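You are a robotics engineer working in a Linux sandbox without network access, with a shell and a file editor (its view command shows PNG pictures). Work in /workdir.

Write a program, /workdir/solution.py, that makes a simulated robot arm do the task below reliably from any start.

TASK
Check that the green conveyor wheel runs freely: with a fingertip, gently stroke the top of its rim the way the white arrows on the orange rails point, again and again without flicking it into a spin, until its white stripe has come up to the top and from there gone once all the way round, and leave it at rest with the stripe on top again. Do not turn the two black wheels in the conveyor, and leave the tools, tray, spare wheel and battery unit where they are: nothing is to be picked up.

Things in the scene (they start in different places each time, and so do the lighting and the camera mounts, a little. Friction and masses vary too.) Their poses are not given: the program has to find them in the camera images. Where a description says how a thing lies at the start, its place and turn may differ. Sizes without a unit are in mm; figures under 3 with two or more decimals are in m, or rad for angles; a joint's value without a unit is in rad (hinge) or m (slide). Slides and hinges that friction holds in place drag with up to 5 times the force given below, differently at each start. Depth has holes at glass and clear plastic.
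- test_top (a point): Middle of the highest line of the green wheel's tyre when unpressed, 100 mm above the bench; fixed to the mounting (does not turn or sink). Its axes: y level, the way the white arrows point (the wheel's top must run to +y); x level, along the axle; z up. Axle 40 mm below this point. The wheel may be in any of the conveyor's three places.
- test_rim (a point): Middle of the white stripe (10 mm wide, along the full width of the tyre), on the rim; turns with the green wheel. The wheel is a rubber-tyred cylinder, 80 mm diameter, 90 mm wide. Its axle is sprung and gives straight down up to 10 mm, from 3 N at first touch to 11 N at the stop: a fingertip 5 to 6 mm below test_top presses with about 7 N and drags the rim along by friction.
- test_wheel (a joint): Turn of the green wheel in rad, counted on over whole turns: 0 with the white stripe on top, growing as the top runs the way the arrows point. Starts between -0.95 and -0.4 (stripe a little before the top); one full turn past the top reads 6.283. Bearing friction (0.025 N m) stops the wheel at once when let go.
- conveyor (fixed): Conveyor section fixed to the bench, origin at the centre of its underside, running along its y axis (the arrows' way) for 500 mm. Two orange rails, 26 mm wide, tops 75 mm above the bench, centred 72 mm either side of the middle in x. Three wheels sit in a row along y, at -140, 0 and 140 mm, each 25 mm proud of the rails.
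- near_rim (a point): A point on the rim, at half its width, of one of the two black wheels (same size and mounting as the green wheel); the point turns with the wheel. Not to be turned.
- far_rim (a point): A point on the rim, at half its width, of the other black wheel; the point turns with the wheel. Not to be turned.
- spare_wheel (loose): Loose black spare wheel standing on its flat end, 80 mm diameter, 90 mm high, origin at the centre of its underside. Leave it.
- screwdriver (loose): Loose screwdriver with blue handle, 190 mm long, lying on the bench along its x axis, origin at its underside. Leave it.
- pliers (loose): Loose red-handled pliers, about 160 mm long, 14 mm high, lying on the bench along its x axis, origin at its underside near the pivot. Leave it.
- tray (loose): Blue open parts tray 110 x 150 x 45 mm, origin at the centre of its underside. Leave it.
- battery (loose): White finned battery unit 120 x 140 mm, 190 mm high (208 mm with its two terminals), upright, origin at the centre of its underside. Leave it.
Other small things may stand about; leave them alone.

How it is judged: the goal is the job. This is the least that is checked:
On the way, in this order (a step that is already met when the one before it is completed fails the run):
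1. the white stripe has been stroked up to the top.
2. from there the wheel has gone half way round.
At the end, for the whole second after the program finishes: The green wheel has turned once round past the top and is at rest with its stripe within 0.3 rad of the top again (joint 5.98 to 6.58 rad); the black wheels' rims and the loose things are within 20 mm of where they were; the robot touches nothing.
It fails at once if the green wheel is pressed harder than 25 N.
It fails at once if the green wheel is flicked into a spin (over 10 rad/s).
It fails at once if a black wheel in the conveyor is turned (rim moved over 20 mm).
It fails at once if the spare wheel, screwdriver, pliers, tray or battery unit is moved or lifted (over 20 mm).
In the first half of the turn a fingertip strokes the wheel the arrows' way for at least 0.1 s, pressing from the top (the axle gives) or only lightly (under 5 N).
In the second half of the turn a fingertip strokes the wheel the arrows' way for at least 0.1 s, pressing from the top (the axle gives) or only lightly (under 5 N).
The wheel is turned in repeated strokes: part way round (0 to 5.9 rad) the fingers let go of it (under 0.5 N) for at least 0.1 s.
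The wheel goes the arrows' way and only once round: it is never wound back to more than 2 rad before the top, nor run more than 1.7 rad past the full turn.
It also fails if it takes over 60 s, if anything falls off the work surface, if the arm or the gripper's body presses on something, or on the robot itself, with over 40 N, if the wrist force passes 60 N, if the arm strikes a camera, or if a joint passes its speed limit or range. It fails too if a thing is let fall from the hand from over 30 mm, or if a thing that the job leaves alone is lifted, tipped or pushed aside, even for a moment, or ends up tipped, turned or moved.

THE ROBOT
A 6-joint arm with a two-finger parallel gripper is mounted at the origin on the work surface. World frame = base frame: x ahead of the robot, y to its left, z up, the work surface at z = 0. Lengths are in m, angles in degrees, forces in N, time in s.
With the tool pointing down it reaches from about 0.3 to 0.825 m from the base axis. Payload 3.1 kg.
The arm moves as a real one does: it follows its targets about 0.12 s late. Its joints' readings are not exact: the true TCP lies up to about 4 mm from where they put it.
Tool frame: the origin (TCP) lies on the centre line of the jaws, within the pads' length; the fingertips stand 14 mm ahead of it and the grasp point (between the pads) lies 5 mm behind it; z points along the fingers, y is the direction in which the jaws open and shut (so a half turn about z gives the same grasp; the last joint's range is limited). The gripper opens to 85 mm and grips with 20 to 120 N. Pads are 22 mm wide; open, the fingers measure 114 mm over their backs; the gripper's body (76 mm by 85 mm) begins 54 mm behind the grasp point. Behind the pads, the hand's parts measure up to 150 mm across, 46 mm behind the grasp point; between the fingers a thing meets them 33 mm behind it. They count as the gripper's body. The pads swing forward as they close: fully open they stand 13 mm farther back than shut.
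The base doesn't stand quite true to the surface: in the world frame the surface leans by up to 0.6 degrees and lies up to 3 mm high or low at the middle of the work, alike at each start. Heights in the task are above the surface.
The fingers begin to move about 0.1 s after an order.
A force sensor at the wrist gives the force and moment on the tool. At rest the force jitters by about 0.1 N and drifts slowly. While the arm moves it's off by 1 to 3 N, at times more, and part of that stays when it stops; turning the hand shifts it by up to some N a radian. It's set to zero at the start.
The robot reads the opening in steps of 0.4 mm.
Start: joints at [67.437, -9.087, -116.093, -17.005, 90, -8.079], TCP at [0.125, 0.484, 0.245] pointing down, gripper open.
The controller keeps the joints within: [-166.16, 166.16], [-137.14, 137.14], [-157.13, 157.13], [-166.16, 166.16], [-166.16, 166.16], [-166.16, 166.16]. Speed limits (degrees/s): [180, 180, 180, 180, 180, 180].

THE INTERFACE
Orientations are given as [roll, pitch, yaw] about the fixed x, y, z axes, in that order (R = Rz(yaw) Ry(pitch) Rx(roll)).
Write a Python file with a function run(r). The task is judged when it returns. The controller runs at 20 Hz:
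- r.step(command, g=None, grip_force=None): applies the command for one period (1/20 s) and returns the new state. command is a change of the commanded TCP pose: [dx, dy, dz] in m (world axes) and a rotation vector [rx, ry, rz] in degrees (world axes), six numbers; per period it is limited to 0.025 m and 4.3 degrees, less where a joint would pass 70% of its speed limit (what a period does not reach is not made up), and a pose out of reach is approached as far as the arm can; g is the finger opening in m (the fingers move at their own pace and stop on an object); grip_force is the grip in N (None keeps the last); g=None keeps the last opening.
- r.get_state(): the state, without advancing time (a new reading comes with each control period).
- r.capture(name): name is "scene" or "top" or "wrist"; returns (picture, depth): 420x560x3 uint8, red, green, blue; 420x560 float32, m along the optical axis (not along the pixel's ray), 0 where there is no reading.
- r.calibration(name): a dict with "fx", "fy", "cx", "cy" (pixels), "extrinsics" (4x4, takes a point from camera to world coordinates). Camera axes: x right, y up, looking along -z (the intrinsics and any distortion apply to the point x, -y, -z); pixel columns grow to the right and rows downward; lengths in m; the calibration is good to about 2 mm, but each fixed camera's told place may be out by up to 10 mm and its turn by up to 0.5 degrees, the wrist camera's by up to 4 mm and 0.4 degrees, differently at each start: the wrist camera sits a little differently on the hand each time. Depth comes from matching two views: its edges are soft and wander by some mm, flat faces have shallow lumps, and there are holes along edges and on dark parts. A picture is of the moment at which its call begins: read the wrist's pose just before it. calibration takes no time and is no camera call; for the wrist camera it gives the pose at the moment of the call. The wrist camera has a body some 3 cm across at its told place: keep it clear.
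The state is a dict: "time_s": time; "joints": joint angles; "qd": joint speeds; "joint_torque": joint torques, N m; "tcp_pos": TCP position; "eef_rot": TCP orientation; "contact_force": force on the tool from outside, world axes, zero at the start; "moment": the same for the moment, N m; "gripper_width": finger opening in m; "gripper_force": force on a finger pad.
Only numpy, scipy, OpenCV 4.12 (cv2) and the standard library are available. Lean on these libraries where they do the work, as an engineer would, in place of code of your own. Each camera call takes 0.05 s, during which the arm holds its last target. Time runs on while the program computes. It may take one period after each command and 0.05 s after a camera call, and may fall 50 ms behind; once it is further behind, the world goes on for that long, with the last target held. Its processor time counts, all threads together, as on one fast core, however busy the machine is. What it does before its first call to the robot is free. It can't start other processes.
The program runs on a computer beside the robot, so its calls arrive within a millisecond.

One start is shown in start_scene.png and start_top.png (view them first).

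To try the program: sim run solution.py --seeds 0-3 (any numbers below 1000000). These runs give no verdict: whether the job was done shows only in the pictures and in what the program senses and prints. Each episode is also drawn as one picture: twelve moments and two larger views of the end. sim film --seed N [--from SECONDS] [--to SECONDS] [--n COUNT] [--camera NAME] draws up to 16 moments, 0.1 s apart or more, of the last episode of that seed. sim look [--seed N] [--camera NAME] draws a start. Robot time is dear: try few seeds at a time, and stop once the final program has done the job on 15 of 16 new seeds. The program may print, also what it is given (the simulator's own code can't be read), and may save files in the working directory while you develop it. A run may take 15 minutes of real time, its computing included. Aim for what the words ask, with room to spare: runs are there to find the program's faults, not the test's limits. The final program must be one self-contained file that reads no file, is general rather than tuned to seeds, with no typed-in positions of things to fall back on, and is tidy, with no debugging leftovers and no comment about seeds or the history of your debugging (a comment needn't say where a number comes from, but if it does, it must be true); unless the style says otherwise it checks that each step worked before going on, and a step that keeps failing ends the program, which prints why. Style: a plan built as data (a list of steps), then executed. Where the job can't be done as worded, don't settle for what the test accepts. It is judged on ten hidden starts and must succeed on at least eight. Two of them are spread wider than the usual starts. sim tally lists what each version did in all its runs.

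View /workdir/start_scene.png

View /workdir/start_top.png

```bash
cd /workdir; ls -la; sim --help; nproc; python3 -V
```

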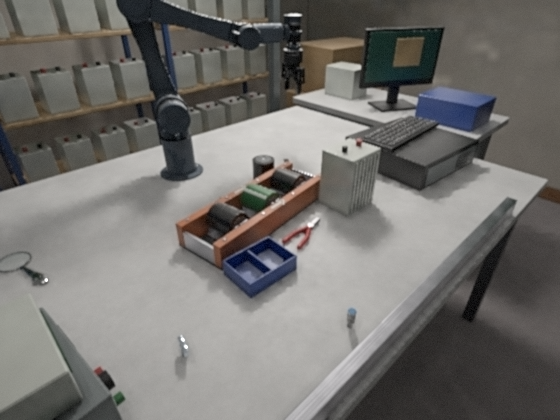

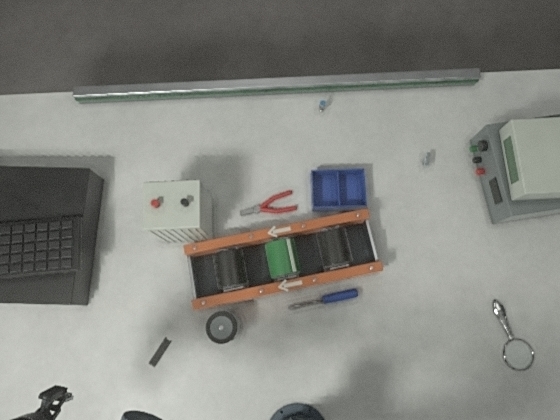

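```text
total 620
drwxr-xr-x  3 agent agent   4096 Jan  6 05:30 .
drwxr-xr-x 23 root  root    4096 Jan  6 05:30 ..
drwxr-xr-x  2 agent agent   4096 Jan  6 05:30 pics
-rw-r--r--  1 agent agent 311975 Jan  1  1970 start_scene.png
-rw-r--r--  1 agent agent 304051 Jan  1  1970 start_top.png
usage: sim [-h] {run,look,film,tally} ...

positional arguments:
  {run,look,film,tally}

options:
  -h, --help            show this help message and exit
4
Python 3.13.15
```

```bash
cd /workdir; for c in run look film tally; do sim $c --help; done; ls pics; python3 -c "import cv2,scipy,numpy;print(cv2.__version__)"; python3 -c "import matplotlib"; for s in 1 2 3; do sim look --seed $s --camera top; done
```

```text
usage: sim run [-h] [--seeds SEEDS] [--film] program

positional arguments:
  program

options:
  -h, --help     show this help message and exit
  --seeds SEEDS
  --film
usage: sim look [-h] [--seed SEED] [--camera CAMERA]

options:
  -h, --help       show this help message and exit
  --seed SEED
  --camera CAMERA
usage: sim film [-h] [--seed SEED] [--from START] [--to STOP] [--n N]
                [--camera CAMERA]

options:
  -h, --help       show this help message and exit
  --seed SEED
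  --from START
  --to STOP
  --n N
  --camera CAMERA
usage: sim tally [-h] [program]

positional arguments:
  program

options:
  -h, --help  show this help message and exit
4.12.0
picture: /workdir/pics/look_1.png
picture: /workdir/pics/look_2.png
picture: /workdir/pics/look_3.png
Traceback (most recent call last):
  File "<string>", line 1, in <module>
    import matplotlib
ModuleNotFoundError: No module named 'matplotlib'
```

```bash
cd /workdir; mkdir -p data; cat > grab.py <<'E'
import numpy as np, pickle, time
def run(r):
    out={}
    out['state']=r.get_state()
    for n in ('scene','top','wrist'):
        c=r.calibration(n); out[n]=(r.capture(n),c)
    pickle.dump(out,open('data/g_%d.pkl'%(time.time()*1000),'wb'))
    print(out['state']); 
    for n in ('scene','top','wrist'): print(n,out[n][1])
E
sim run grab.py --seeds 0; sim run grab.py --seeds 1-7 | grep -i -E "seed|picture"; ls data
```

```text
seed 0: ran (1.45 s)
  peaks (forces smoothed over 0.04 s; joint_speed as a share of its limit): {'wrist_N': 0.03, 'joint_speed': 0.0}
  printed:
    {'time_s': 0.0, 'joints': array([  67.58700289,   -9.08140212, -116.47455584,  -16.58295386,
             90.11542064,   -8.08173421]), 'qd': array([ 0.1284146 , -0.11330868, -0.23280525, -0.09134167, -0.1606746 ,
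            0.00646653]), 'joint_torque': array([-1.46026140e-01, -2.33429838e+01,  1.82575889e+01, -4.43902556e+00,
           -4.08181036e-03,  3.88963330e-03]), 'tcp_pos': array([0.12191237, 0.48109838, 0.2400961 ]), 'eef_rot': array([-179.77181644,    0.78592645,   75.66948605]), 'contact_force': array([0., 0., 0.]), 'moment': array([-3.14509100e-05, -4.42524352e-04,  2.67687583e-04]), 'gripper_force': 0.0, 'gripper_width': 0.085456}
    scene {'fx': 356.2329869487635, 'fy': 356.2329869487635, 'cx': 279.29746744705284, 'cy': 208.10223309812656, 'extrinsics': array([[ 0.69563886, -0.38397403,  0.60716597,  1.15071249],
           [ 0.71837846,  0.37692812, -0.58468588, -0.5693523 ],
           [-0.00435374,  0.84290518,  0.53804452,  0.6140227 ],
           [ 0.        ,  0.        ,  0.        ,  1.        ]])}
    top {'fx': 435.1667398753443, 'fy': 435.1667398753443, 'cx': 286.69226099440766, 'cy': 209.88130521252035, 'extrinsics': array([[-0.02716027,  0.97681075, -0.21237487,  0.32338241],
           [-0.99963001, -0.02685323,  0.00433051, -0.00278424],
           [-0.00147287,  0.21241391,  0.97717867,  1.20149158],
           [ 0.        ,  0.        ,  0.        ,  1.        ]])}
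    wrist {'fx': 426.3027973951346, 'fy': 426.3027973951346, 'cx': 282.7796609548275, 'cy': 200.04446337035682, 'extrinsics': array([[ 0.96865056,  0.23245174,  0.08764863,  0.16172219],
           [-0.24837242,  0.9135713 ,  0.32202271,  0.55918101],
           [-0.00521854, -0.33369698,  0.94266595,  0.36815756],
           [ 0.        ,  0.        ,  0.        ,  1.        ]])}
1 run
seed 1: ran (1.45 s)
seed 2: ran (1.45 s)
seed 3: ran (1.45 s)
seed 4: ran (1.45 s)
seed 5: ran (1.45 s)
seed 6: ran (1.45 s)
seed 7: ran (1.45 s)
g_1799213439904.pkl
g_1799213443334.pkl
g_1799213443350.pkl
g_1799213443381.pkl
g_1799213443699.pkl
g_1799213446592.pkl
g_1799213446843.pkl
g_1799213446849.pkl
```

```bash
cd /workdir; cat > v.py <<'E'
import pickle,glob,cv2,numpy as np
fs=sorted(glob.glob('data/g_*.pkl'))
D=[pickle.load(open(f,'rb')) for f in fs]
im=[d['top'][0][0][...,::-1] for d in D]
cv2.imwrite('pics/tops.png',np.vstack([np.hstack(im[i:i+3]) for i in (0,3)]+[np.hstack(im[6:]+[D[0]['wrist'][0][0][...,::-1]])]))
dd=D[0]['top'][0][1]
cv2.imwrite('pics/d.png',cv2.resize(cv2.applyColorMap(np.clip((dd-1.0)*255/.35,0,255).astype('u1'),cv2.COLORMAP_JET),None,fx=2,fy=2))
E
python3 v.py
```

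View /workdir/pics/tops.png

View /workdir/pics/d.png

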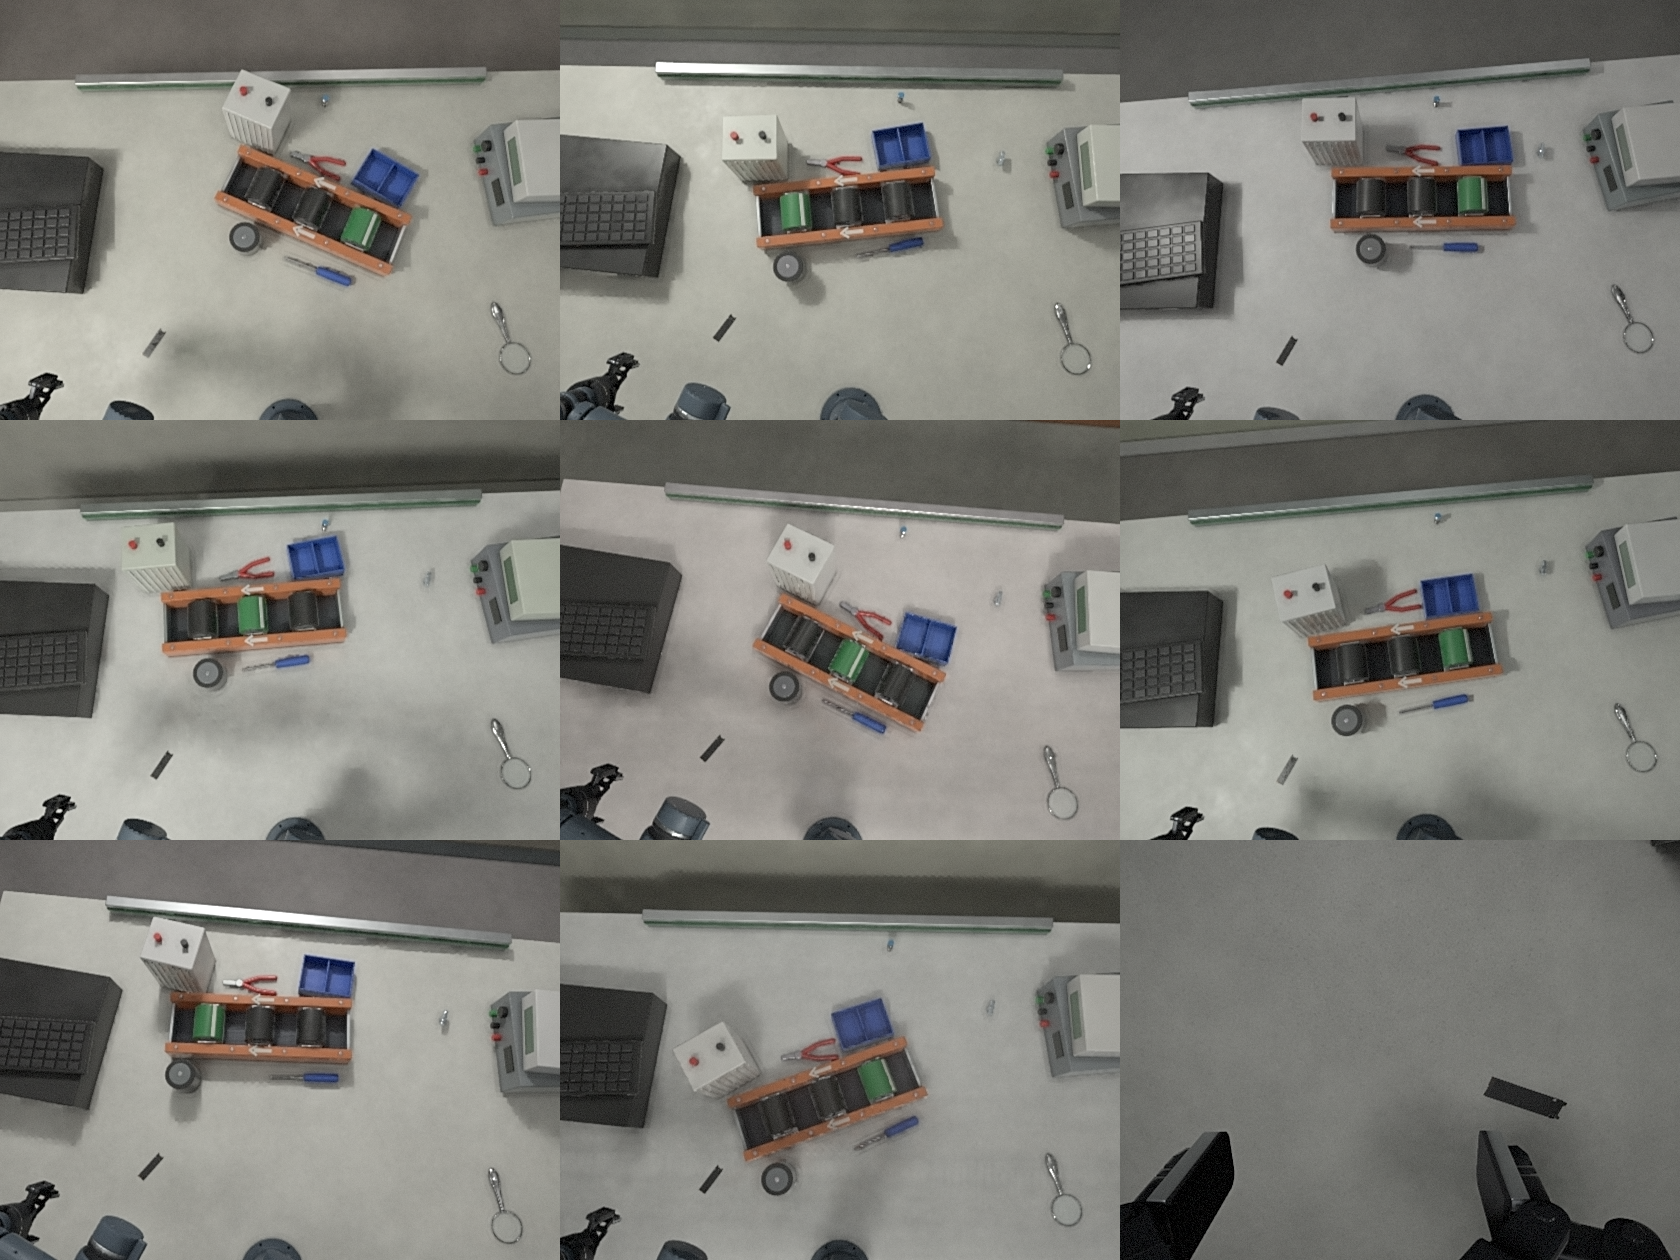

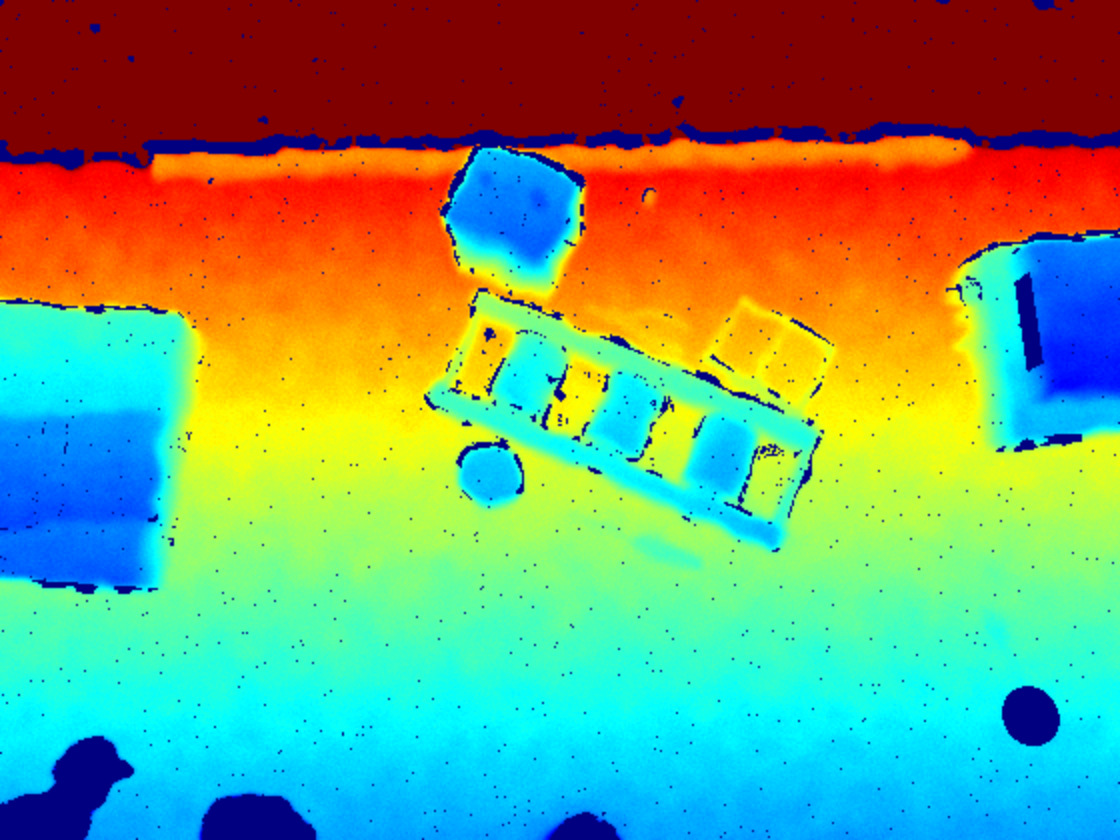

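```bash
cd /workdir; cat > per.py <<'E'
import cv2, numpy as np
from scipy.optimize import least_squares
from scipy.spatial.transform import Rotation

RADIUS = 0.040
RAIL_TOP = 0.075
RAIL_OFFSET = 0.072
UP = np.array([0.0, 0.0, 1.0])

class StepFailed(Exception): pass

class View:
    def __init__(self, cal, rgb, depth):
        self.cal, self.rgb, self.depth = cal, rgb, depth
        pose = np.asarray(cal["extrinsics"])
        self.axes, self.eye = pose[:3, :3], pose[:3, 3]
        self.hsv = cv2.cvtColor(cv2.GaussianBlur(rgb,(3,3),0), cv2.COLOR_RGB2HSV)

    def points(self, mask):
        v, u = np.nonzero((mask > 0) & (self.depth > 0))
        c, d = self.cal, self.depth[v, u]
        local = np.column_stack([(u - c["cx"]) / c["fx"] * d, (c["cy"] - v) / c["fy"] * d, -d])
        return local @ self.axes.T + self.eye

    def sample(self, grid):
        c, p = self.cal, (grid - self.eye) @ self.axes
        u = c["cx"] - c["fx"] * p[..., 0] / p[..., 2]
        v = c["cy"] + c["fy"] * p[..., 1] / p[..., 2]
        return cv2.remap(self.rgb, u.astype(np.float32), v.astype(np.float32), cv2.INTER_LINEAR)
E
cat > t.py <<'E'
import pickle,glob
from per import *
D=[pickle.load(open(f,'rb')) for f in sorted(glob.glob('data/g_*.pkl'))]
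ims=[]
for d in D:
    (rgb,dep),cal=d['top']; V=View(cal,rgb,dep)
    m=cv2.inRange(V.hsv,(4,100,60),(22,255,255))
    P=V.points(m); P=P[(P[:,2]>0.055)&(P[:,2]<0.095)]
    c,s,a=cv2.minAreaRect(P[:,:2].astype('f4'))
    a=np.radians(a if s[0]>s[1] else a+90)
    al=np.array([np.cos(a),np.sin(a),0]); ac=np.cross(al,UP)
    g=cv2.inRange(V.hsv,(45,70,30),(85,255,255)); G=V.points(g); G=G[(G[:,2]>.06)&(G[:,2]<.12)]
    c=np.array([*c,np.median(P[:,2])])
    L=(G-c)@np.array([ac,al,UP]).T; k=(abs(L[:,0])<.06)&(abs(L[:,1])<.25)
    print(len(P),c.round(3),np.round(s,3),np.degrees(a).round(),len(G),k.sum(),np.median(L[k],0).round(3),np.median(V.hsv[m>0],0),np.median(V.hsv[g>0],0))
    X,Y=np.meshgrid(np.arange(-.13,.13,.001),np.arange(-.3,.3,.001),indexing='ij')
    ims.append(V.sample(c+X[...,None]*ac+Y[...,None]*al)[...,::-1])
cv2.imwrite('pics/o.png',np.vstack([np.hstack(ims[i:i+2]) for i in (0,2,4,6)]))
E
python3 t.py
```

View /workdir/pics/o.png

```text
3462 [ 0.576 -0.077  0.079] [0.5   0.178] 65.0 678 677 [-0.003 -0.124  0.023] [ 11. 131. 164.] [ 65. 100. 119.]
2919 [0.562 0.016 0.072] [0.18  0.501] 98.0 649 649 [-0.003  0.146  0.022] [ 11. 126. 153.] [ 64.  88. 124.]
2740 [ 0.611 -0.051  0.07 ] [0.501 0.174] 85.0 612 612 [-0.002 -0.13   0.023] [ 10. 133. 133.] [65. 97. 99.]
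3001 [0.61  0.106 0.069] [0.174 0.496] 92.0 630 630 [-0.004  0.004  0.026] [ 11. 130. 168.] [ 65. 101. 125.]
2309 [0.485 0.002 0.063] [0.494 0.17 ] 68.0 634 634 [-0.003  0.004  0.022] [ 11. 125. 157.] [ 65.  95. 110.]
2702 [0.493 0.009 0.065] [0.168 0.498] 92.0 770 770 [-0.002 -0.129  0.023] [ 11. 132. 139.] [ 66. 100.  97.]
2582 [0.627 0.099 0.069] [0.176 0.499] 94.0 585 585 [-0.006  0.143  0.02 ] [ 10. 122. 152.] [ 65.  97. 102.]
2489 [0.445 0.04  0.07 ] [0.169 0.498] 112.0 709 709 [-0.003 -0.131  0.025] [ 10. 120. 131.] [ 63.  88. 101.]
```

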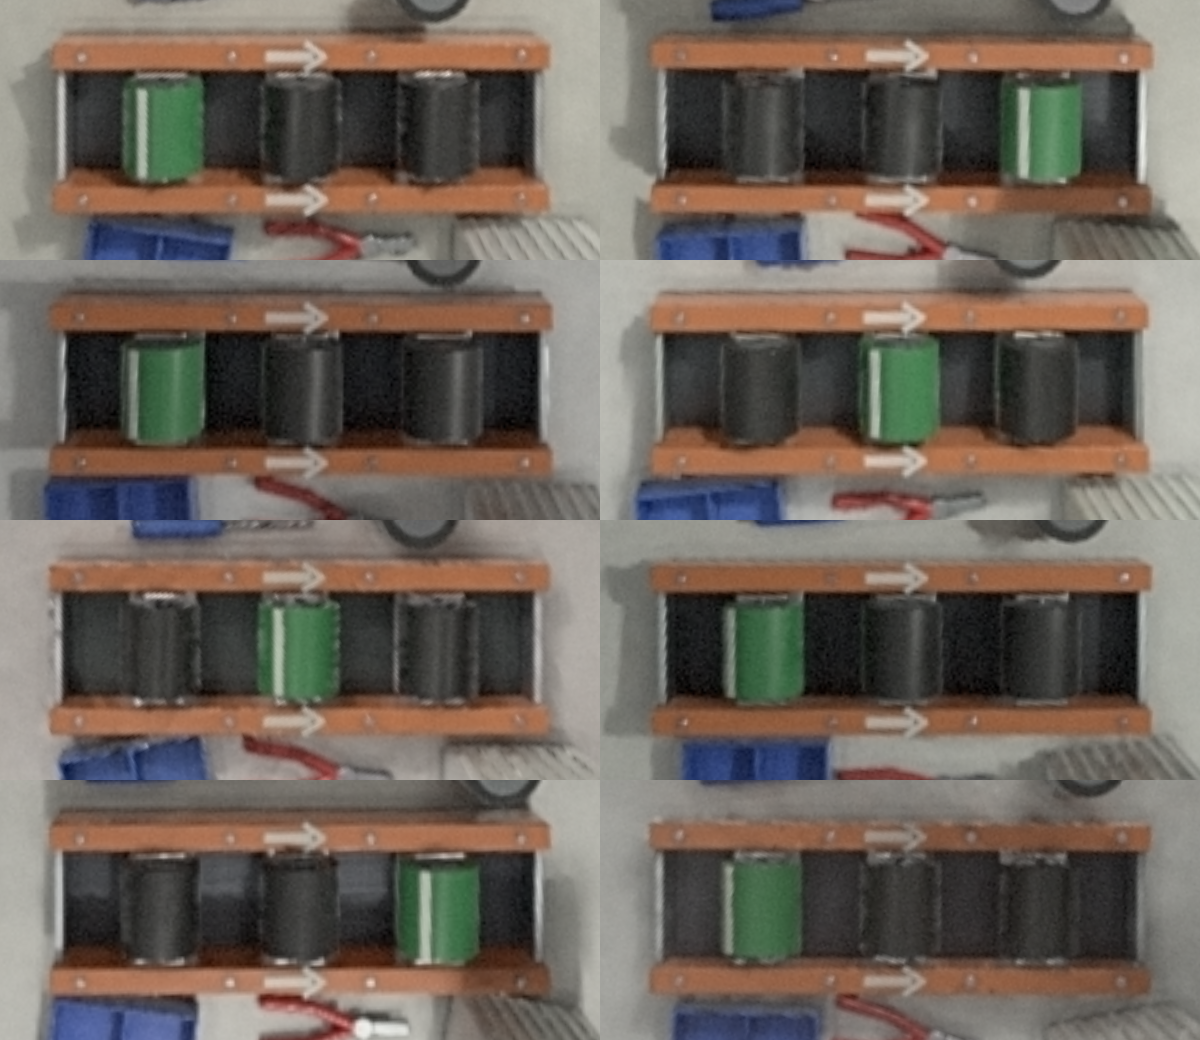

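```bash
cd /workdir; cat per.py > ex.py; cat >> ex.py <<'E'
import pickle
def run(r):
    log=[];caps=[]
    def look(n):
        c=r.calibration(n); s=r.get_state(); rgb,d=r.capture(n); caps.append((n,c,rgb,d,s)); return View(c,rgb,d)
    V=look('top')
    m=cv2.inRange(V.hsv,(4,100,60),(22,255,255))
    P=V.points(m); P=P[(P[:,2]>0.055)&(P[:,2]<0.095)]
    c,s,a=cv2.minAreaRect(P[:,:2].astype('f4'))
    a=np.radians(a if s[0]>s[1] else a+90)
    al=np.array([np.cos(a),np.sin(a),0]); ac=np.cross(al,UP)
    g=cv2.inRange(V.hsv,(45,70,30),(85,255,255)); G=V.points(g); G=G[(G[:,2]>.06)&(G[:,2]<.12)]
    c=np.array([*c,.1]); top=c+al*.14*np.round(np.median((G-c)@al)/.14)
    st=r.get_state(); cmd=[st['tcp_pos'].copy(),Rotation.from_euler('xyz',st['eef_rot'],degrees=True)]
    def step(d,tag,g=0.0):
        s=r.step(d,g=g,grip_force=40); cmd[0]=cmd[0]+np.array(d[:3]); log.append((tag,cmd[0].copy(),s)); return s
    def wait(n,tag='w'):
        for _ in range(n): s=step([0]*6,tag)
        return s
    def move(p,T,rv=np.zeros(3),tag='m'):
        n=int(T*20); t=np.linspace(0,1,n+1); e=np.diff(t*t*(3-2*t)); d=p-cmd[0]
        for k in e: step([*(d*k),*(rv*k)],tag)
    Rt=Rotation.from_matrix(np.column_stack([-al,np.cross(-UP,-al),-UP]))
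    yaw=np.degrees(np.arctan2(-al[1],-al[0]))-st['eef_rot'][2]
    move(cmd[0]+UP*.045,.6)
    move(top+UP*.19,3.6,np.array([0,0,yaw])); s=wait(6); print(s, cmd[0])
    rv=(Rt*Rotation.from_euler('xyz',s['eef_rot'],degrees=True).inv()).as_rotvec(degrees=True)
    look('wrist')
    move(top+UP*.1,1,rv); wait(6); look('wrist')
    move(top+UP*.035,1); s=wait(8); V=look('wrist'); look('top'); look('scene')
    G=V.points(cv2.inRange(V.hsv,(45,70,30),(85,255,255))); L=(G-top)@np.array([ac,al,UP]).T
    f=least_squares(lambda q:np.hypot(L[::10,1]-q[0],L[::10,2]-q[1])-.04,[0,-.04],loss='soft_l1',f_scale=.001)
    print(f.x,np.percentile(L[:,0],[1,99]))
    top=top+al*f.x[0]+UP*(f.x[1]+.04)+ac*np.percentile(L[:,0],[1,99]).mean()
    print('top',top)
    move(top+UP*.026,.6); f0=wait(8)['contact_force']
    for i in range(50):
        step([0,0,-.0005,0,0,0],'probe'); s=wait(1,'probe')
        if s['contact_force'][2]-f0[2]>7: break
    wait(10); look('wrist')
    move(cmd[0]+al*.02,1,tag='stroke'); wait(6); look('wrist')
    move(cmd[0]+UP*.02,.6,tag='up'); wait(8); look('wrist')
    pickle.dump((log,caps,top,al),open('data/ex.pkl','wb'))
    for tag,c,s in log[125:]: print(tag,round(s['time_s'],2),((c-top)@np.array([ac,al,UP]).T*1e3).round(1),((s['tcp_pos']-top)@np.array([ac,al,UP]).T*1e3).round(1),((s['contact_force']-f0)@np.array([ac,al,UP]).T).round(1))
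E
sim run ex.py --seeds 0; python3 -c "
import pickle,cv2,numpy as np
log,caps,top,al=pickle.load(open('data/ex.pkl','rb'))
im=[c[2][...,::-1] for c in caps[1:]]+[cv2.applyColorMap(np.clip(caps[3][3]*255/.3,0,255).astype('u1'),2)]
cv2.imwrite('pics/w.png',np.vstack([np.hstack(im[i:i+3]) for i in (0,3,6)]))"
```

View /workdir/pics/w.png

```text
seed 0: ran (17.75 s)
  peaks (forces smoothed over 0.04 s; joint_speed as a share of its limit): {'wrist_N': 7.86, 'joint_speed': 0.3}
  printed:
    {'time_s': 4.55, 'joints': array([ -28.40687037,   -1.20048781, -100.64870879,   -9.38936784,
             89.89923824,   86.94304823]), 'qd': array([ 0.01910536,  0.60318414,  0.27535783, -0.35335789,  0.48634003,
            0.08478885]), 'joint_torque': array([  4.06144006, -10.02478907,  28.24860154,  -7.28453575,
             0.79651018,   0.89724203]), 'tcp_pos': array([ 0.51866661, -0.20104716,  0.29498589]), 'eef_rot': array([ 1.79935857e+02, -9.74797639e-02, -1.15349812e+02]), 'contact_force': array([-0.33601153, -1.30412763, -0.18852551]), 'moment': array([-0.05898217,  0.02510528, -0.01711536]), 'gripper_force': 0.0, 'gripper_width': 0.0} [ 0.51697489 -0.202074    0.29      ]
    [-0.00325739 -0.0413304 ] [-0.05096485  0.03501819]
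    top [ 0.50837191 -0.20165779  0.0986696 ]
    m 6.45 [ 8.   3.3 68.8] [ 9.5  7.5 84.6] [-0.2  0.2 -0.2]
    m 6.5 [ 8.   3.3 64. ] [ 9.5  7.5 79.9] [-1.  -0.9 -0.5]
    m 6.55 [ 8.   3.3 59.2] [ 9.5  7.5 75.1] [-0.7 -1.5 -0.4]
    m 6.6 [ 8.   3.3 54.6] [ 9.5  7.5 70.3] [-0.3 -0.7 -0.4]
    m 6.65 [ 8.   3.3 50.4] [ 9.5  7.5 65.6] [ 0.8 -0.  -0.3]
    m 6.7 [ 8.   3.3 46.5] [ 9.5  7.5 61. ] [1.3 0.4 0.6]
    m 6.75 [ 8.   3.3 43.1] [ 9.4  7.5 56.7] [ 0.1 -0.4 -0.1]
    m 6.8 [ 8.   3.3 40.3] [ 9.4  7.5 52.8] [-0.2 -0.6 -0.5]
    m 6.85 [ 8.   3.3 38.2] [ 9.4  7.5 49.3] [0.7 0.1 0.5]
    m 6.9 [ 8.   3.3 36.8] [ 9.4  7.5 46.4] [-0.4 -0.2  0.8]
    m 6.95 [ 8.   3.3 36.3] [ 9.4  7.5 44.2] [-0.2 -0.1  0. ]
    w 7.0 [ 8.   3.3 36.3] [ 9.4  7.5 42.7] [-0.2 -0.  -0.2]
    w 7.05 [ 8.   3.3 36.3] [ 9.4  7.5 42. ] [ 0.  -0.3 -0.1]
    w 7.1 [ 8.   3.3 36.3] [ 9.5  7.5 41.8] [-0.1  0.  -0. ]
    w 7.15 [ 8.   3.3 36.3] [ 9.6  7.5 41.8] [-0.1  0.   0. ]
    w 7.2 [ 8.   3.3 36.3] [ 9.6  7.5 41.8] [-0.2 -0.  -0.1]
    w 7.25 [ 8.   3.3 36.3] [ 9.6  7.5 41.8] [-0.2 -0.  -0.2]
    w 7.3 [ 8.   3.3 36.3] [ 9.6  7.5 41.8] [-0.1 -0.  -0.1]
    w 7.35 [ 8.   3.3 36.3] [ 9.6  7.5 41.7] [-0.   0.1  0. ]
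    m 7.55 [ 7.8  3.2 36.1] [ 9.6  7.5 41.7] [-0. -0. -0.]
    m 7.6 [ 7.4  3.  35.6] [ 9.5  7.5 41.5] [-0.  -0.  -0.1]
    m 7.65 [ 6.7  2.7 34.7] [ 9.3  7.5 41.3] [-0.1 -0.2 -0.1]
    m 7.7 [ 5.9  2.4 33.7] [ 9.   7.5 40.9] [-0.1  0.1 -0.1]
    m 7.75 [ 5.   2.  32.4] [ 8.3  7.5 40. ] [-0.4 -0.   0.2]
    m 7.8 [ 4.   1.6 31.2] [ 7.5  7.5 38.9] [-0.   0.6  0. ]
    m 7.85 [ 3.   1.2 29.9] [ 6.6  7.2 37.6] [0.3 0.3 0.2]
    m 7.9 [ 2.1  0.8 28.7] [ 5.6  6.6 36.3] [-0.2  0.5  0.4]
    m 7.95 [ 1.2  0.5 27.6] [ 4.6  6.1 35. ] [-0.3  0.   0.1]
    m 8.0 [ 0.6  0.2 26.8] [ 3.7  5.6 33.7] [-0.4 -0.5 -0.1]
    m 8.05 [ 0.2  0.1 26.2] [ 2.9  5.1 32.6] [-0.3  0.2 -0.5]
    m 8.1 [-0.  0. 26.] [ 2.2  4.7 31.7] [-0.1  0.1  0.1]
    w 8.15 [-0.  0. 26.] [ 1.8  4.5 31.1] [-0.4 -0.4 -0.2]
    w 8.2 [-0.  0. 26.] [ 1.6  4.2 30.8] [-0.3 -0.  -0.1]
    w 8.25 [-0.  0. 26.] [ 1.5  4.2 30.7] [ 0.1 -0.2  0. ]
    w 8.3 [-0.  0. 26.] [ 1.5  4.1 30.7] [ 0.1 -0.  -0. ]
    w 8.35 [-0.  0. 26.] [ 1.5  4.1 30.7] [-0.1 -0.2  0.2]
    w 8.4 [-0.  0. 26.] [ 1.5  4.1 30.6] [-0.  -0.1  0. ]
    w 8.45 [-0.  0. 26.] [ 1.5  4.  30.7] [-0.1 -0.   0.1]
    w 8.5 [-0.  0. 26.] [ 1.5  4.1 30.7] [0. 0. 0.]
    probe 8.55 [-0.   0.  25.5] [ 1.4  4.  30.6] [-0.  -0.1 -0. ]
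    probe 8.6 [-0.   0.  25.5] [ 1.4  4.1 30.6] [ 0.1 -0.2 -0. ]
    probe 8.65 [-0.  0. 25.] [ 1.5  4.  30.6] [ 0.1 -0.5 -0.3]
    probe 8.7 [-0.  0. 25.] [ 1.6  4.  30.8] [ 0.1 -0.2  0.1]
    probe 8.75 [-0.   0.  24.5] [ 1.6  4.  30.8] [ 0.  -0.  -0.1]
    probe 8.8 [-0.   0.  24.5] [ 1.7  4.  30.8] [ 0.  -0.  -0.1]
    probe 8.85 [-0.  0. 24.] [ 1.7  4.1 30.8] [-0.2 -0.  -0.2]
    probe 8.9 [-0.  0. 24.] [ 1.8  4.  30.8] [-0.1 -0.2 -0.1]
    probe 8.95 [-0.   0.  23.5] [ 1.9  4.  30.8] [-0.4 -0.3  0.1]
    probe 9.0 [-0.   0.  23.5] [ 1.9  4.  30.4] [ 0.  -0.4  0.4]
    probe 9.05 [-0.  0. 23.] [ 1.7  4.  29.9] [-0.3 -0.5 -0.1]
    probe 9.1 [-0.  0. 23.] [ 1.7  4.  29.4] [-0.2 -0.3 -0. ]
    probe 9.15 [-0.   0.  22.5] [ 1.6  4.  29. ] [ 0.1 -0.1 -0. ]
    probe 9.2 [-0.   0.  22.5] [ 1.6  4.  28.6] [ 0.1 -0.3 -0.1]
    probe 9.25 [-0.  0. 22.] [ 1.6  4.  28.2] [-0.1 -0.2  0. ]
    probe 9.3 [-0.  0. 22.] [ 1.6  4.  27.9] [-0.  -0.2 -0.1]
    probe 9.35 [-0.   0.  21.5] [ 1.6  4.  27.5] [ 0.1 -0.1 -0.1]
    probe 9.4 [-0.   0.  21.5] [ 1.6  4.1 27.3] [-0.2 -0.1  0.3]
    probe 9.45 [-0.  0. 21.] [ 1.5  4.  27. ] [-0.1 -0.1  0.1]
    probe 9.5 [-0.  0. 21.] [ 1.6  4.1 26.7] [-0.1 -0.1  0. ]
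    probe 9.55 [-0.   0.  20.5] [ 1.5  4.  26.4] [ 0.1 -0.1 -0.2]
    probe 9.6 [-0.   0.  20.5] [ 1.6  4.1 26.2] [ 0.3 -0.1  0.3]
    probe 9.65 [-0.  0. 20.] [ 1.5  4.  25.9] [ 0.2 -0.3 -0. ]
    probe 9.7 [-0.  0. 20.] [ 1.6  4.  25.7] [ 0.  -0.1 -0. ]
    probe 9.75 [-0.   0.  19.5] [ 1.5  4.  25.4] [ 0.  -0.4 -0.1]
    probe 9.8 [-0.   0.  19.5] [ 1.6  4.1 25.2] [-0.  -0.1  0. ]
    probe 9.85 [-0.  0. 19.] [ 1.5  4.  24.9] [-0.  -0.2  0.1]
    probe 9.9 [-0.  0. 19.] [ 1.6  4.  24.7] [-0.2 -0.  -0.1]
    probe 9.95 [-0.   0.  18.5] [ 1.5  4.  24.4] [-0.2 -0.2 -0.1]
    probe 10.0 [-0.   0.  18.5] [ 1.6  4.  24.2] [-0.1  0.1 -0. ]
    probe 10.05 [-0.  0. 18.] [ 1.6  4.  23.9] [-0.2 -0.1 -0.2]
    probe 10.1 [-0.  0. 18.] [ 1.6  4.1 23.7] [ 0.1 -0.   0.1]
    probe 10.15 [-0.   0.  17.5] [ 1.5  4.  23.4] [-0.1  0.1 -0.2]
    probe 10.2 [-0.   0.  17.5] [ 1.5  4.1 23.2] [-0.1  0.1 -0. ]
    probe 10.25 [-0.  0. 17.] [ 1.5  4.  22.9] [-0.4 -0.2  0. ]
    probe 10.3 [-0.  0. 17.] [ 1.6  4.1 22.7] [ 0.1 -0.2  0.2]
    probe 10.35 [-0.   0.  16.5] [ 1.5  4.  22.4] [ 0.1 -0.4 -0.2]
    probe 10.4 [-0.   0.  16.5] [ 1.6  4.1 22.2] [-0.2  0.   0.1]
    probe 10.45 [-0.  0. 16.] [ 1.5  4.  21.9] [-0.2 -0.  -0.2]
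    probe 10.5 [-0.  0. 16.] [ 1.5  4.1 21.7] [0.1 0.  0.3]
    probe 10.55 [-0.   0.  15.5] [ 1.5  4.  21.4] [ 0.1 -0.1  0.1]
    probe 10.6 [-0.   0.  15.5] [ 1.6  4.  21.2] [0.2 0.  0.1]
    probe 10.65 [-0.  0. 15.] [ 1.5  4.  20.9] [ 0.2 -0.2  0.1]
    probe 10.7 [-0.  0. 15.] [ 1.6  4.  20.7] [0.3 0.  0.3]
    probe 10.75 [-0.   0.  14.5] [ 1.5  4.  20.4] [-0.  -0.4  0.2]
    probe 10.8 [-0.   0.  14.5] [ 1.6  4.1 20.2] [-0.1 -0.4  0.1]
    probe 10.85 [-0.  0. 14.] [ 1.5  4.  19.9] [-0.1 -0.4 -0.2]
    probe 10.9 [-0.  0. 14.] [ 1.5  4.1 19.6] [0.2 0.  0.1]
    probe 10.95 [-0.   0.  13.5] [ 1.5  4.  19.4] [ 0.1 -0.2 -0.1]
    probe 11.0 [-0.   0.  13.5] [ 1.6  4.  19.2] [ 0.1  0.1 -0.1]
    probe 11.05 [-0.  0. 13.] [ 1.5  4.  18.9] [ 0.2  0.1 -0.1]
    probe 11.1 [-0.  0. 13.] [ 1.6  4.  18.7] [ 0.1 -0.2 -0.1]
    probe 11.15 [-0.   0.  12.5] [ 1.5  4.  18.4] [-0.3 -0.2 -0.3]
    probe 11.2 [-0.   0.  12.5] [ 1.5  4.  18.2] [-0.4  0.1 -0.2]
    probe 11.25 [-0.  0. 12.] [ 1.5  4.  17.9] [-0.1 -0.1 -0.1]
    probe 11.3 [-0.  0. 12.] [ 1.6  4.1 17.7] [-0.2 -0.7  0.1]
    probe 11.35 [-0.   0.  11.5] [ 1.5  4.2 17.4] [-0.3 -0.3 -0.1]
    probe 11.4 [-0.   0.  11.5] [ 1.6  4.2 17.2] [-0.1 -0.2 -0.1]
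    probe 11.45 [-0.  0. 11.] [ 1.5  4.2 16.9] [-0.1 -0.3 -0.5]
    probe 11.5 [-0.  0. 11.] [ 1.6  4.1 16.7] [-0.1 -0.1 -0.6]
    probe 11.55 [-0.   0.  10.5] [ 1.5  4.2 16.4] [-0.2 -0.1 -0.2]
    probe 11.6 [-0.   0.  10.5] [ 1.5  4.2 16.2] [-0.2 -0.1 -0. ]
    probe 11.65 [-0.  0. 10.] [ 1.5  4.1 15.9] [-0.1 -0.1  0.1]
    probe 11.7 [-0.  0. 10.] [ 1.6  4.2 15.7] [-0.1 -0.2  0.1]
    probe 11.75 [-0.   0.   9.5] [ 1.5  4.1 15.4] [ 0.2 -0.4 -0.1]
    probe 11.8 [-0.   0.   9.5] [ 1.6  4.2 15.2] [-0.  -0.   0.1]
    probe 11.85 [-0.  0.  9.] [ 1.5  4.1 14.9] [-0.1 -0.3  0. ]
    probe 11.9 [-0.  0.  9.] [ 1.6  4.2 14.7] [ 0.2 -0.  -0.1]
    probe 11.95 [-0.   0.   8.5] [ 1.5  4.2 14.4] [ 0.4 -0.1 -0.3]
    probe 12.0 [-0.   0.   8.5] [ 1.6  4.2 14.2] [ 0.2 -0.1 -0.2]
    probe 12.05 [-0.  0.  8.] [ 1.5  4.1 13.9] [-0.1 -0.1 -0.4]
    probe 12.1 [-0.  0.  8.] [ 1.6  4.2 13.7] [ 0.1  0.  -0.2]
    probe 12.15 [-0.   0.   7.5] [ 1.5  4.2 13.4] [ 0.2 -0.1 -0.2]
    probe 12.2 [-0.   0.   7.5] [ 1.6  4.2 13.2] [ 0.2 -0.1  0.1]
    probe 12.25 [-0.  0.  7.] [ 1.5  4.1 12.9] [-0.1  0.1 -0.1]
    probe 12.3 [-0.  0.  7.] [ 1.6  4.2 12.7] [-0.2  0.1 -0.1]
    probe 12.35 [-0.   0.   6.5] [ 1.6  4.1 12.4] [-0.   0.1 -0.2]
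    probe 12.4 [-0.   0.   6.5] [ 1.6  4.2 12.2] [-0.4  0.1 -0.1]
    probe 12.45 [-0.  0.  6.] [ 1.6  4.1 11.9] [-0.4 -0.2  0.1]
    probe 12.5 [-0.  0.  6.] [ 1.6  4.2 11.7] [-0.2  0.3 -0. ]
    probe 12.55 [-0.   0.   5.5] [ 1.6  4.2 11.5] [-0.7  0.3  1.4]
    probe 12.6 [-0.   0.   5.5] [ 1.7  4.2 11.5] [-1.8  0.4  3. ]
    probe 12.65 [-0.  0.  5.] [ 1.8  4.2 11.3] [-2.3  0.2  3.1]
    probe 12.7 [-0.  0.  5.] [ 1.8  4.2 11.1] [-2.3 -0.   3.2]
    probe 12.75 [-0.   0.   4.5] [ 1.7  4.2 10.8] [-2.4 -0.   3.5]
    probe 12.8 [-0.   0.   4.5] [ 1.8  4.2 10.6] [-2.7  0.2  3.7]
    probe 12.85 [-0.  0.  4.] [ 1.7  4.2 10.3] [-2.4  0.2  3.8]
    probe 12.9 [-0.  0.  4.] [ 1.8  4.2 10.1] [-2.7  0.2  4.1]
    probe 12.95 [-0.   0.   3.5] [1.7 4.2 9.7] [-2.3 -0.1  4.3]
    probe 13.0 [-0.   0.   3.5] [1.8 4.2 9.5] [-2.6 -0.1  4.6]
    probe 13.05 [-0.  0.  3.] [1.7 4.2 9.2] [-2.4 -0.   4.6]
    probe 13.1 [-0.  0.  3.] [1.8 4.2 9. ] [-2.8  0.3  4.9]
    probe 13.15 [-0.   0.   2.5] [1.7 4.2 8.7] [-2.4  0.1  4.9]
    probe 13.2 [-0.   0.   2.5] [1.8 4.2 8.5] [-3.   0.1  5.6]
    probe 13.25 [-0.  0.  2.] [1.7 4.1 8.2] [-2.8  0.1  5.3]
    probe 13.3 [-0.  0.  2.] [1.8 4.1 8. ] [-3.1  0.   5.5]
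    probe 13.35 [-0.   0.   1.5] [1.7 4.2 7.7] [-3.   0.1  5.8]
    probe 13.4 [-0.   0.   1.5] [1.8 4.2 7.6] [-3.6  0.1  6.1]
    probe 13.45 [-0.  0.  1.] [1.8 4.1 7.3] [-3.8  0.3  6.3]
    probe 13.5 [-0.  0.  1.] [1.8 4.2 7.1] [-4.2  0.1  6.4]
    w 13.55 [-0.  0.  1.] [1.8 4.1 6.8] [-4.   0.3  6.4]
    w 13.6 [-0.  0.  1.] [1.8 4.1 6.8] [-4.1  0.1  6.5]
    w 13.65 [-0.  0.  1.] [1.8 4.1 6.7] [-4.2  0.1  6.5]
    w 13.7 [-0.  0.  1.] [1.8 4.1 6.7] [-4.1  0.1  6.6]
    w 13.75 [-0.  0.  1.] [1.8 4.1 6.7] [-4.2  0.1  6.7]
    w 13.8 [-0.  0.  1.] [1.8 4.1 6.7] [-4.2  0.   6.7]
    w 13.85 [-0.  0.  1.] [1.8 4.1 6.7] [-4.2  0.1  6.6]
    w 13.9 [-0.  0.  1.] [1.8 4.1 6.7] [-4.2  0.1  6.7]
    w 13.95 [-0.  0.  1.] [1.8 4.2 6.7] [-4.3  0.1  6.6]
    w 14.0 [-0.  0.  1.] [1.8 4.1 6.7] [-4.1  0.2  6.6]
    stroke 14.1 [0.  0.1 1. ] [1.8 4.1 6.7] [-4.2  0.1  6.7]
    stroke 14.15 [-0.   0.6  1. ] [1.8 4.1 6.7] [-4.2  0.2  6.7]
    stroke 14.2 [-0.   1.2  1. ] [1.8 4.2 6.7] [-4.1  0.2  6.6]
    stroke 14.25 [-0.   2.1  1. ] [1.8 4.2 6.7] [-4.2  0.1  6.7]
    stroke 14.3 [-0.   3.1  1. ] [1.8 4.1 6.7] [-4.1  0.2  6.7]
    stroke 14.35 [-0.   4.3  1. ] [1.8 4.2 6.7] [-4.1 -0.   6.7]
    stroke 14.4 [-0.   5.6  1. ] [1.8 4.3 6.7] [-3.6 -1.5  6.5]
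    stroke 14.45 [-0.  7.  1.] [1.7 4.9 6.5] [-3.2 -1.4  6.4]
    stroke 14.5 [-0.   8.5  1. ] [1.7 6.  6.4] [-2.2 -0.8  7.1]
    stroke 14.55 [ 0. 10.  1.] [1.6 7.3 6.4] [-1.2 -1.   6.7]
    stroke 14.6 [ 0.  11.5  1. ] [1.5 8.7 6.3] [-0.6 -0.7  6.8]
    stroke 14.65 [ 0. 13.  1.] [ 1.5 10.2  6.3] [-0.4 -1.   6.9]
    stroke 14.7 [ 0.  14.4  1. ] [ 1.5 11.8  6.2] [ 0.5 -0.2  6.2]
    stroke 14.75 [ 0.  15.7  1. ] [ 1.4 13.3  6.1] [ 1.3 -0.3  6.6]
    stroke 14.8 [ 0.  16.9  1. ] [ 1.3 14.7  6. ] [2.  0.1 6.7]
    stroke 14.85 [ 0.  17.9  1. ] [ 1.2 16.2  5.9] [2.5 0.1 5.8]
    stroke 14.9 [ 0.  18.8  1. ] [ 1.1 18.   5.8] [ 3.2 -0.6  5.3]
    stroke 14.95 [ 0.  19.4  1. ] [ 1.  20.2  5.6] [ 3.9 -0.7  4.8]
    stroke 15.0 [ 0.  19.9  1. ] [ 0.8 21.7  5.5] [4.6 0.5 4.6]
    stroke 15.05 [ 0. 20.  1.] [ 0.6 23.1  5.3] [4.5 0.6 5.1]
    w 15.1 [ 0. 20.  1.] [ 0.5 24.4  5.2] [3.8 1.  4.9]
    w 15.15 [ 0. 20.  1.] [ 0.2 25.7  5. ] [3.  1.4 3.9]
    w 15.2 [ 0. 20.  1.] [-0.  26.7  4.8] [3.5 0.6 3.7]
    w 15.25 [ 0. 20.  1.] [-0.  27.6  4.8] [2.3 3.  3.5]
    w 15.3 [ 0. 20.  1.] [ 0.2 27.2  5. ] [0.7 2.2 3.2]
    w 15.35 [ 0. 20.  1.] [ 0.3 27.2  5. ] [0.1 2.5 3.2]
    up 15.45 [ 0.  20.   1.4] [ 0.5 27.1  5.2] [-1.9  3.4  3.5]
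    up 15.5 [ 0.  20.   2.5] [ 0.5 26.9  5.2] [-1.8  2.8  3.5]
    up 15.55 [ 0.  20.   4.1] [ 0.5 26.8  5.2] [-1.6  2.8  3.3]
    up 15.6 [ 0.  20.   6.2] [ 0.4 26.7  5.2] [-0.7  2.8  3.5]
    up 15.65 [ 0.  20.   8.5] [ 0.3 26.5  5.7] [1.6 2.8 1.9]
    up 15.7 [ 0. 20. 11.] [ 0.2 25.4  7.3] [0.2 0.  0.2]
    up 15.75 [ 0.  20.  13.5] [-0.1 24.2  9. ] [ 0.7  0.  -0.7]
    up 15.8 [ 0.  20.  15.8] [ 0.2 23.2 11.9] [-0.1  0.4 -0.3]
    up 15.85 [ 0.  20.  17.9] [ 0.7 22.5 15.2] [ 0.2  0.1 -0.3]
    up 15.9 [ 0.  20.  19.5] [ 1.2 22.  18.3] [ 0.3  0.2 -0.2]
    up 15.95 [ 0.  20.  20.6] [ 1.4 21.9 20.9] [-0.1  0.3 -0.2]
    up 16.0 [ 0. 20. 21.] [ 1.5 21.9 23.1] [-0.2  0.1  0.6]
    w 16.05 [ 0. 20. 21.] [ 1.6 21.9 24.6] [ 0.3 -0.5  0.2]
    w 16.1 [ 0. 20. 21.] [ 1.7 22.  25.4] [0.2 0.2 0.1]
    w 16.15 [ 0. 20. 21.] [ 1.6 21.9 25.7] [ 0.  -0.1 -0.2]
    w 16.2 [ 0. 20. 21.] [ 1.5 22.  25.8] [-0.1 -0.1 -0.3]
    w 16.25 [ 0. 20. 21.] [ 1.5 21.9 25.8] [ 0.  -0.2 -0.2]
    w 16.3 [ 0. 20. 21.] [ 1.5 21.9 25.9] [ 0.  -0.1 -0.2]
    w 16.35 [ 0. 20. 21.] [ 1.6 21.9 26. ] [-0.1 -0.4 -0.1]
    w 16.4 [ 0. 20. 21.] [ 1.6 22.2 26. ] [-0.3 -0.5 -0. ]
seed 0 drawn, picture: /workdir/pics/film_9_0.png
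1 run
```

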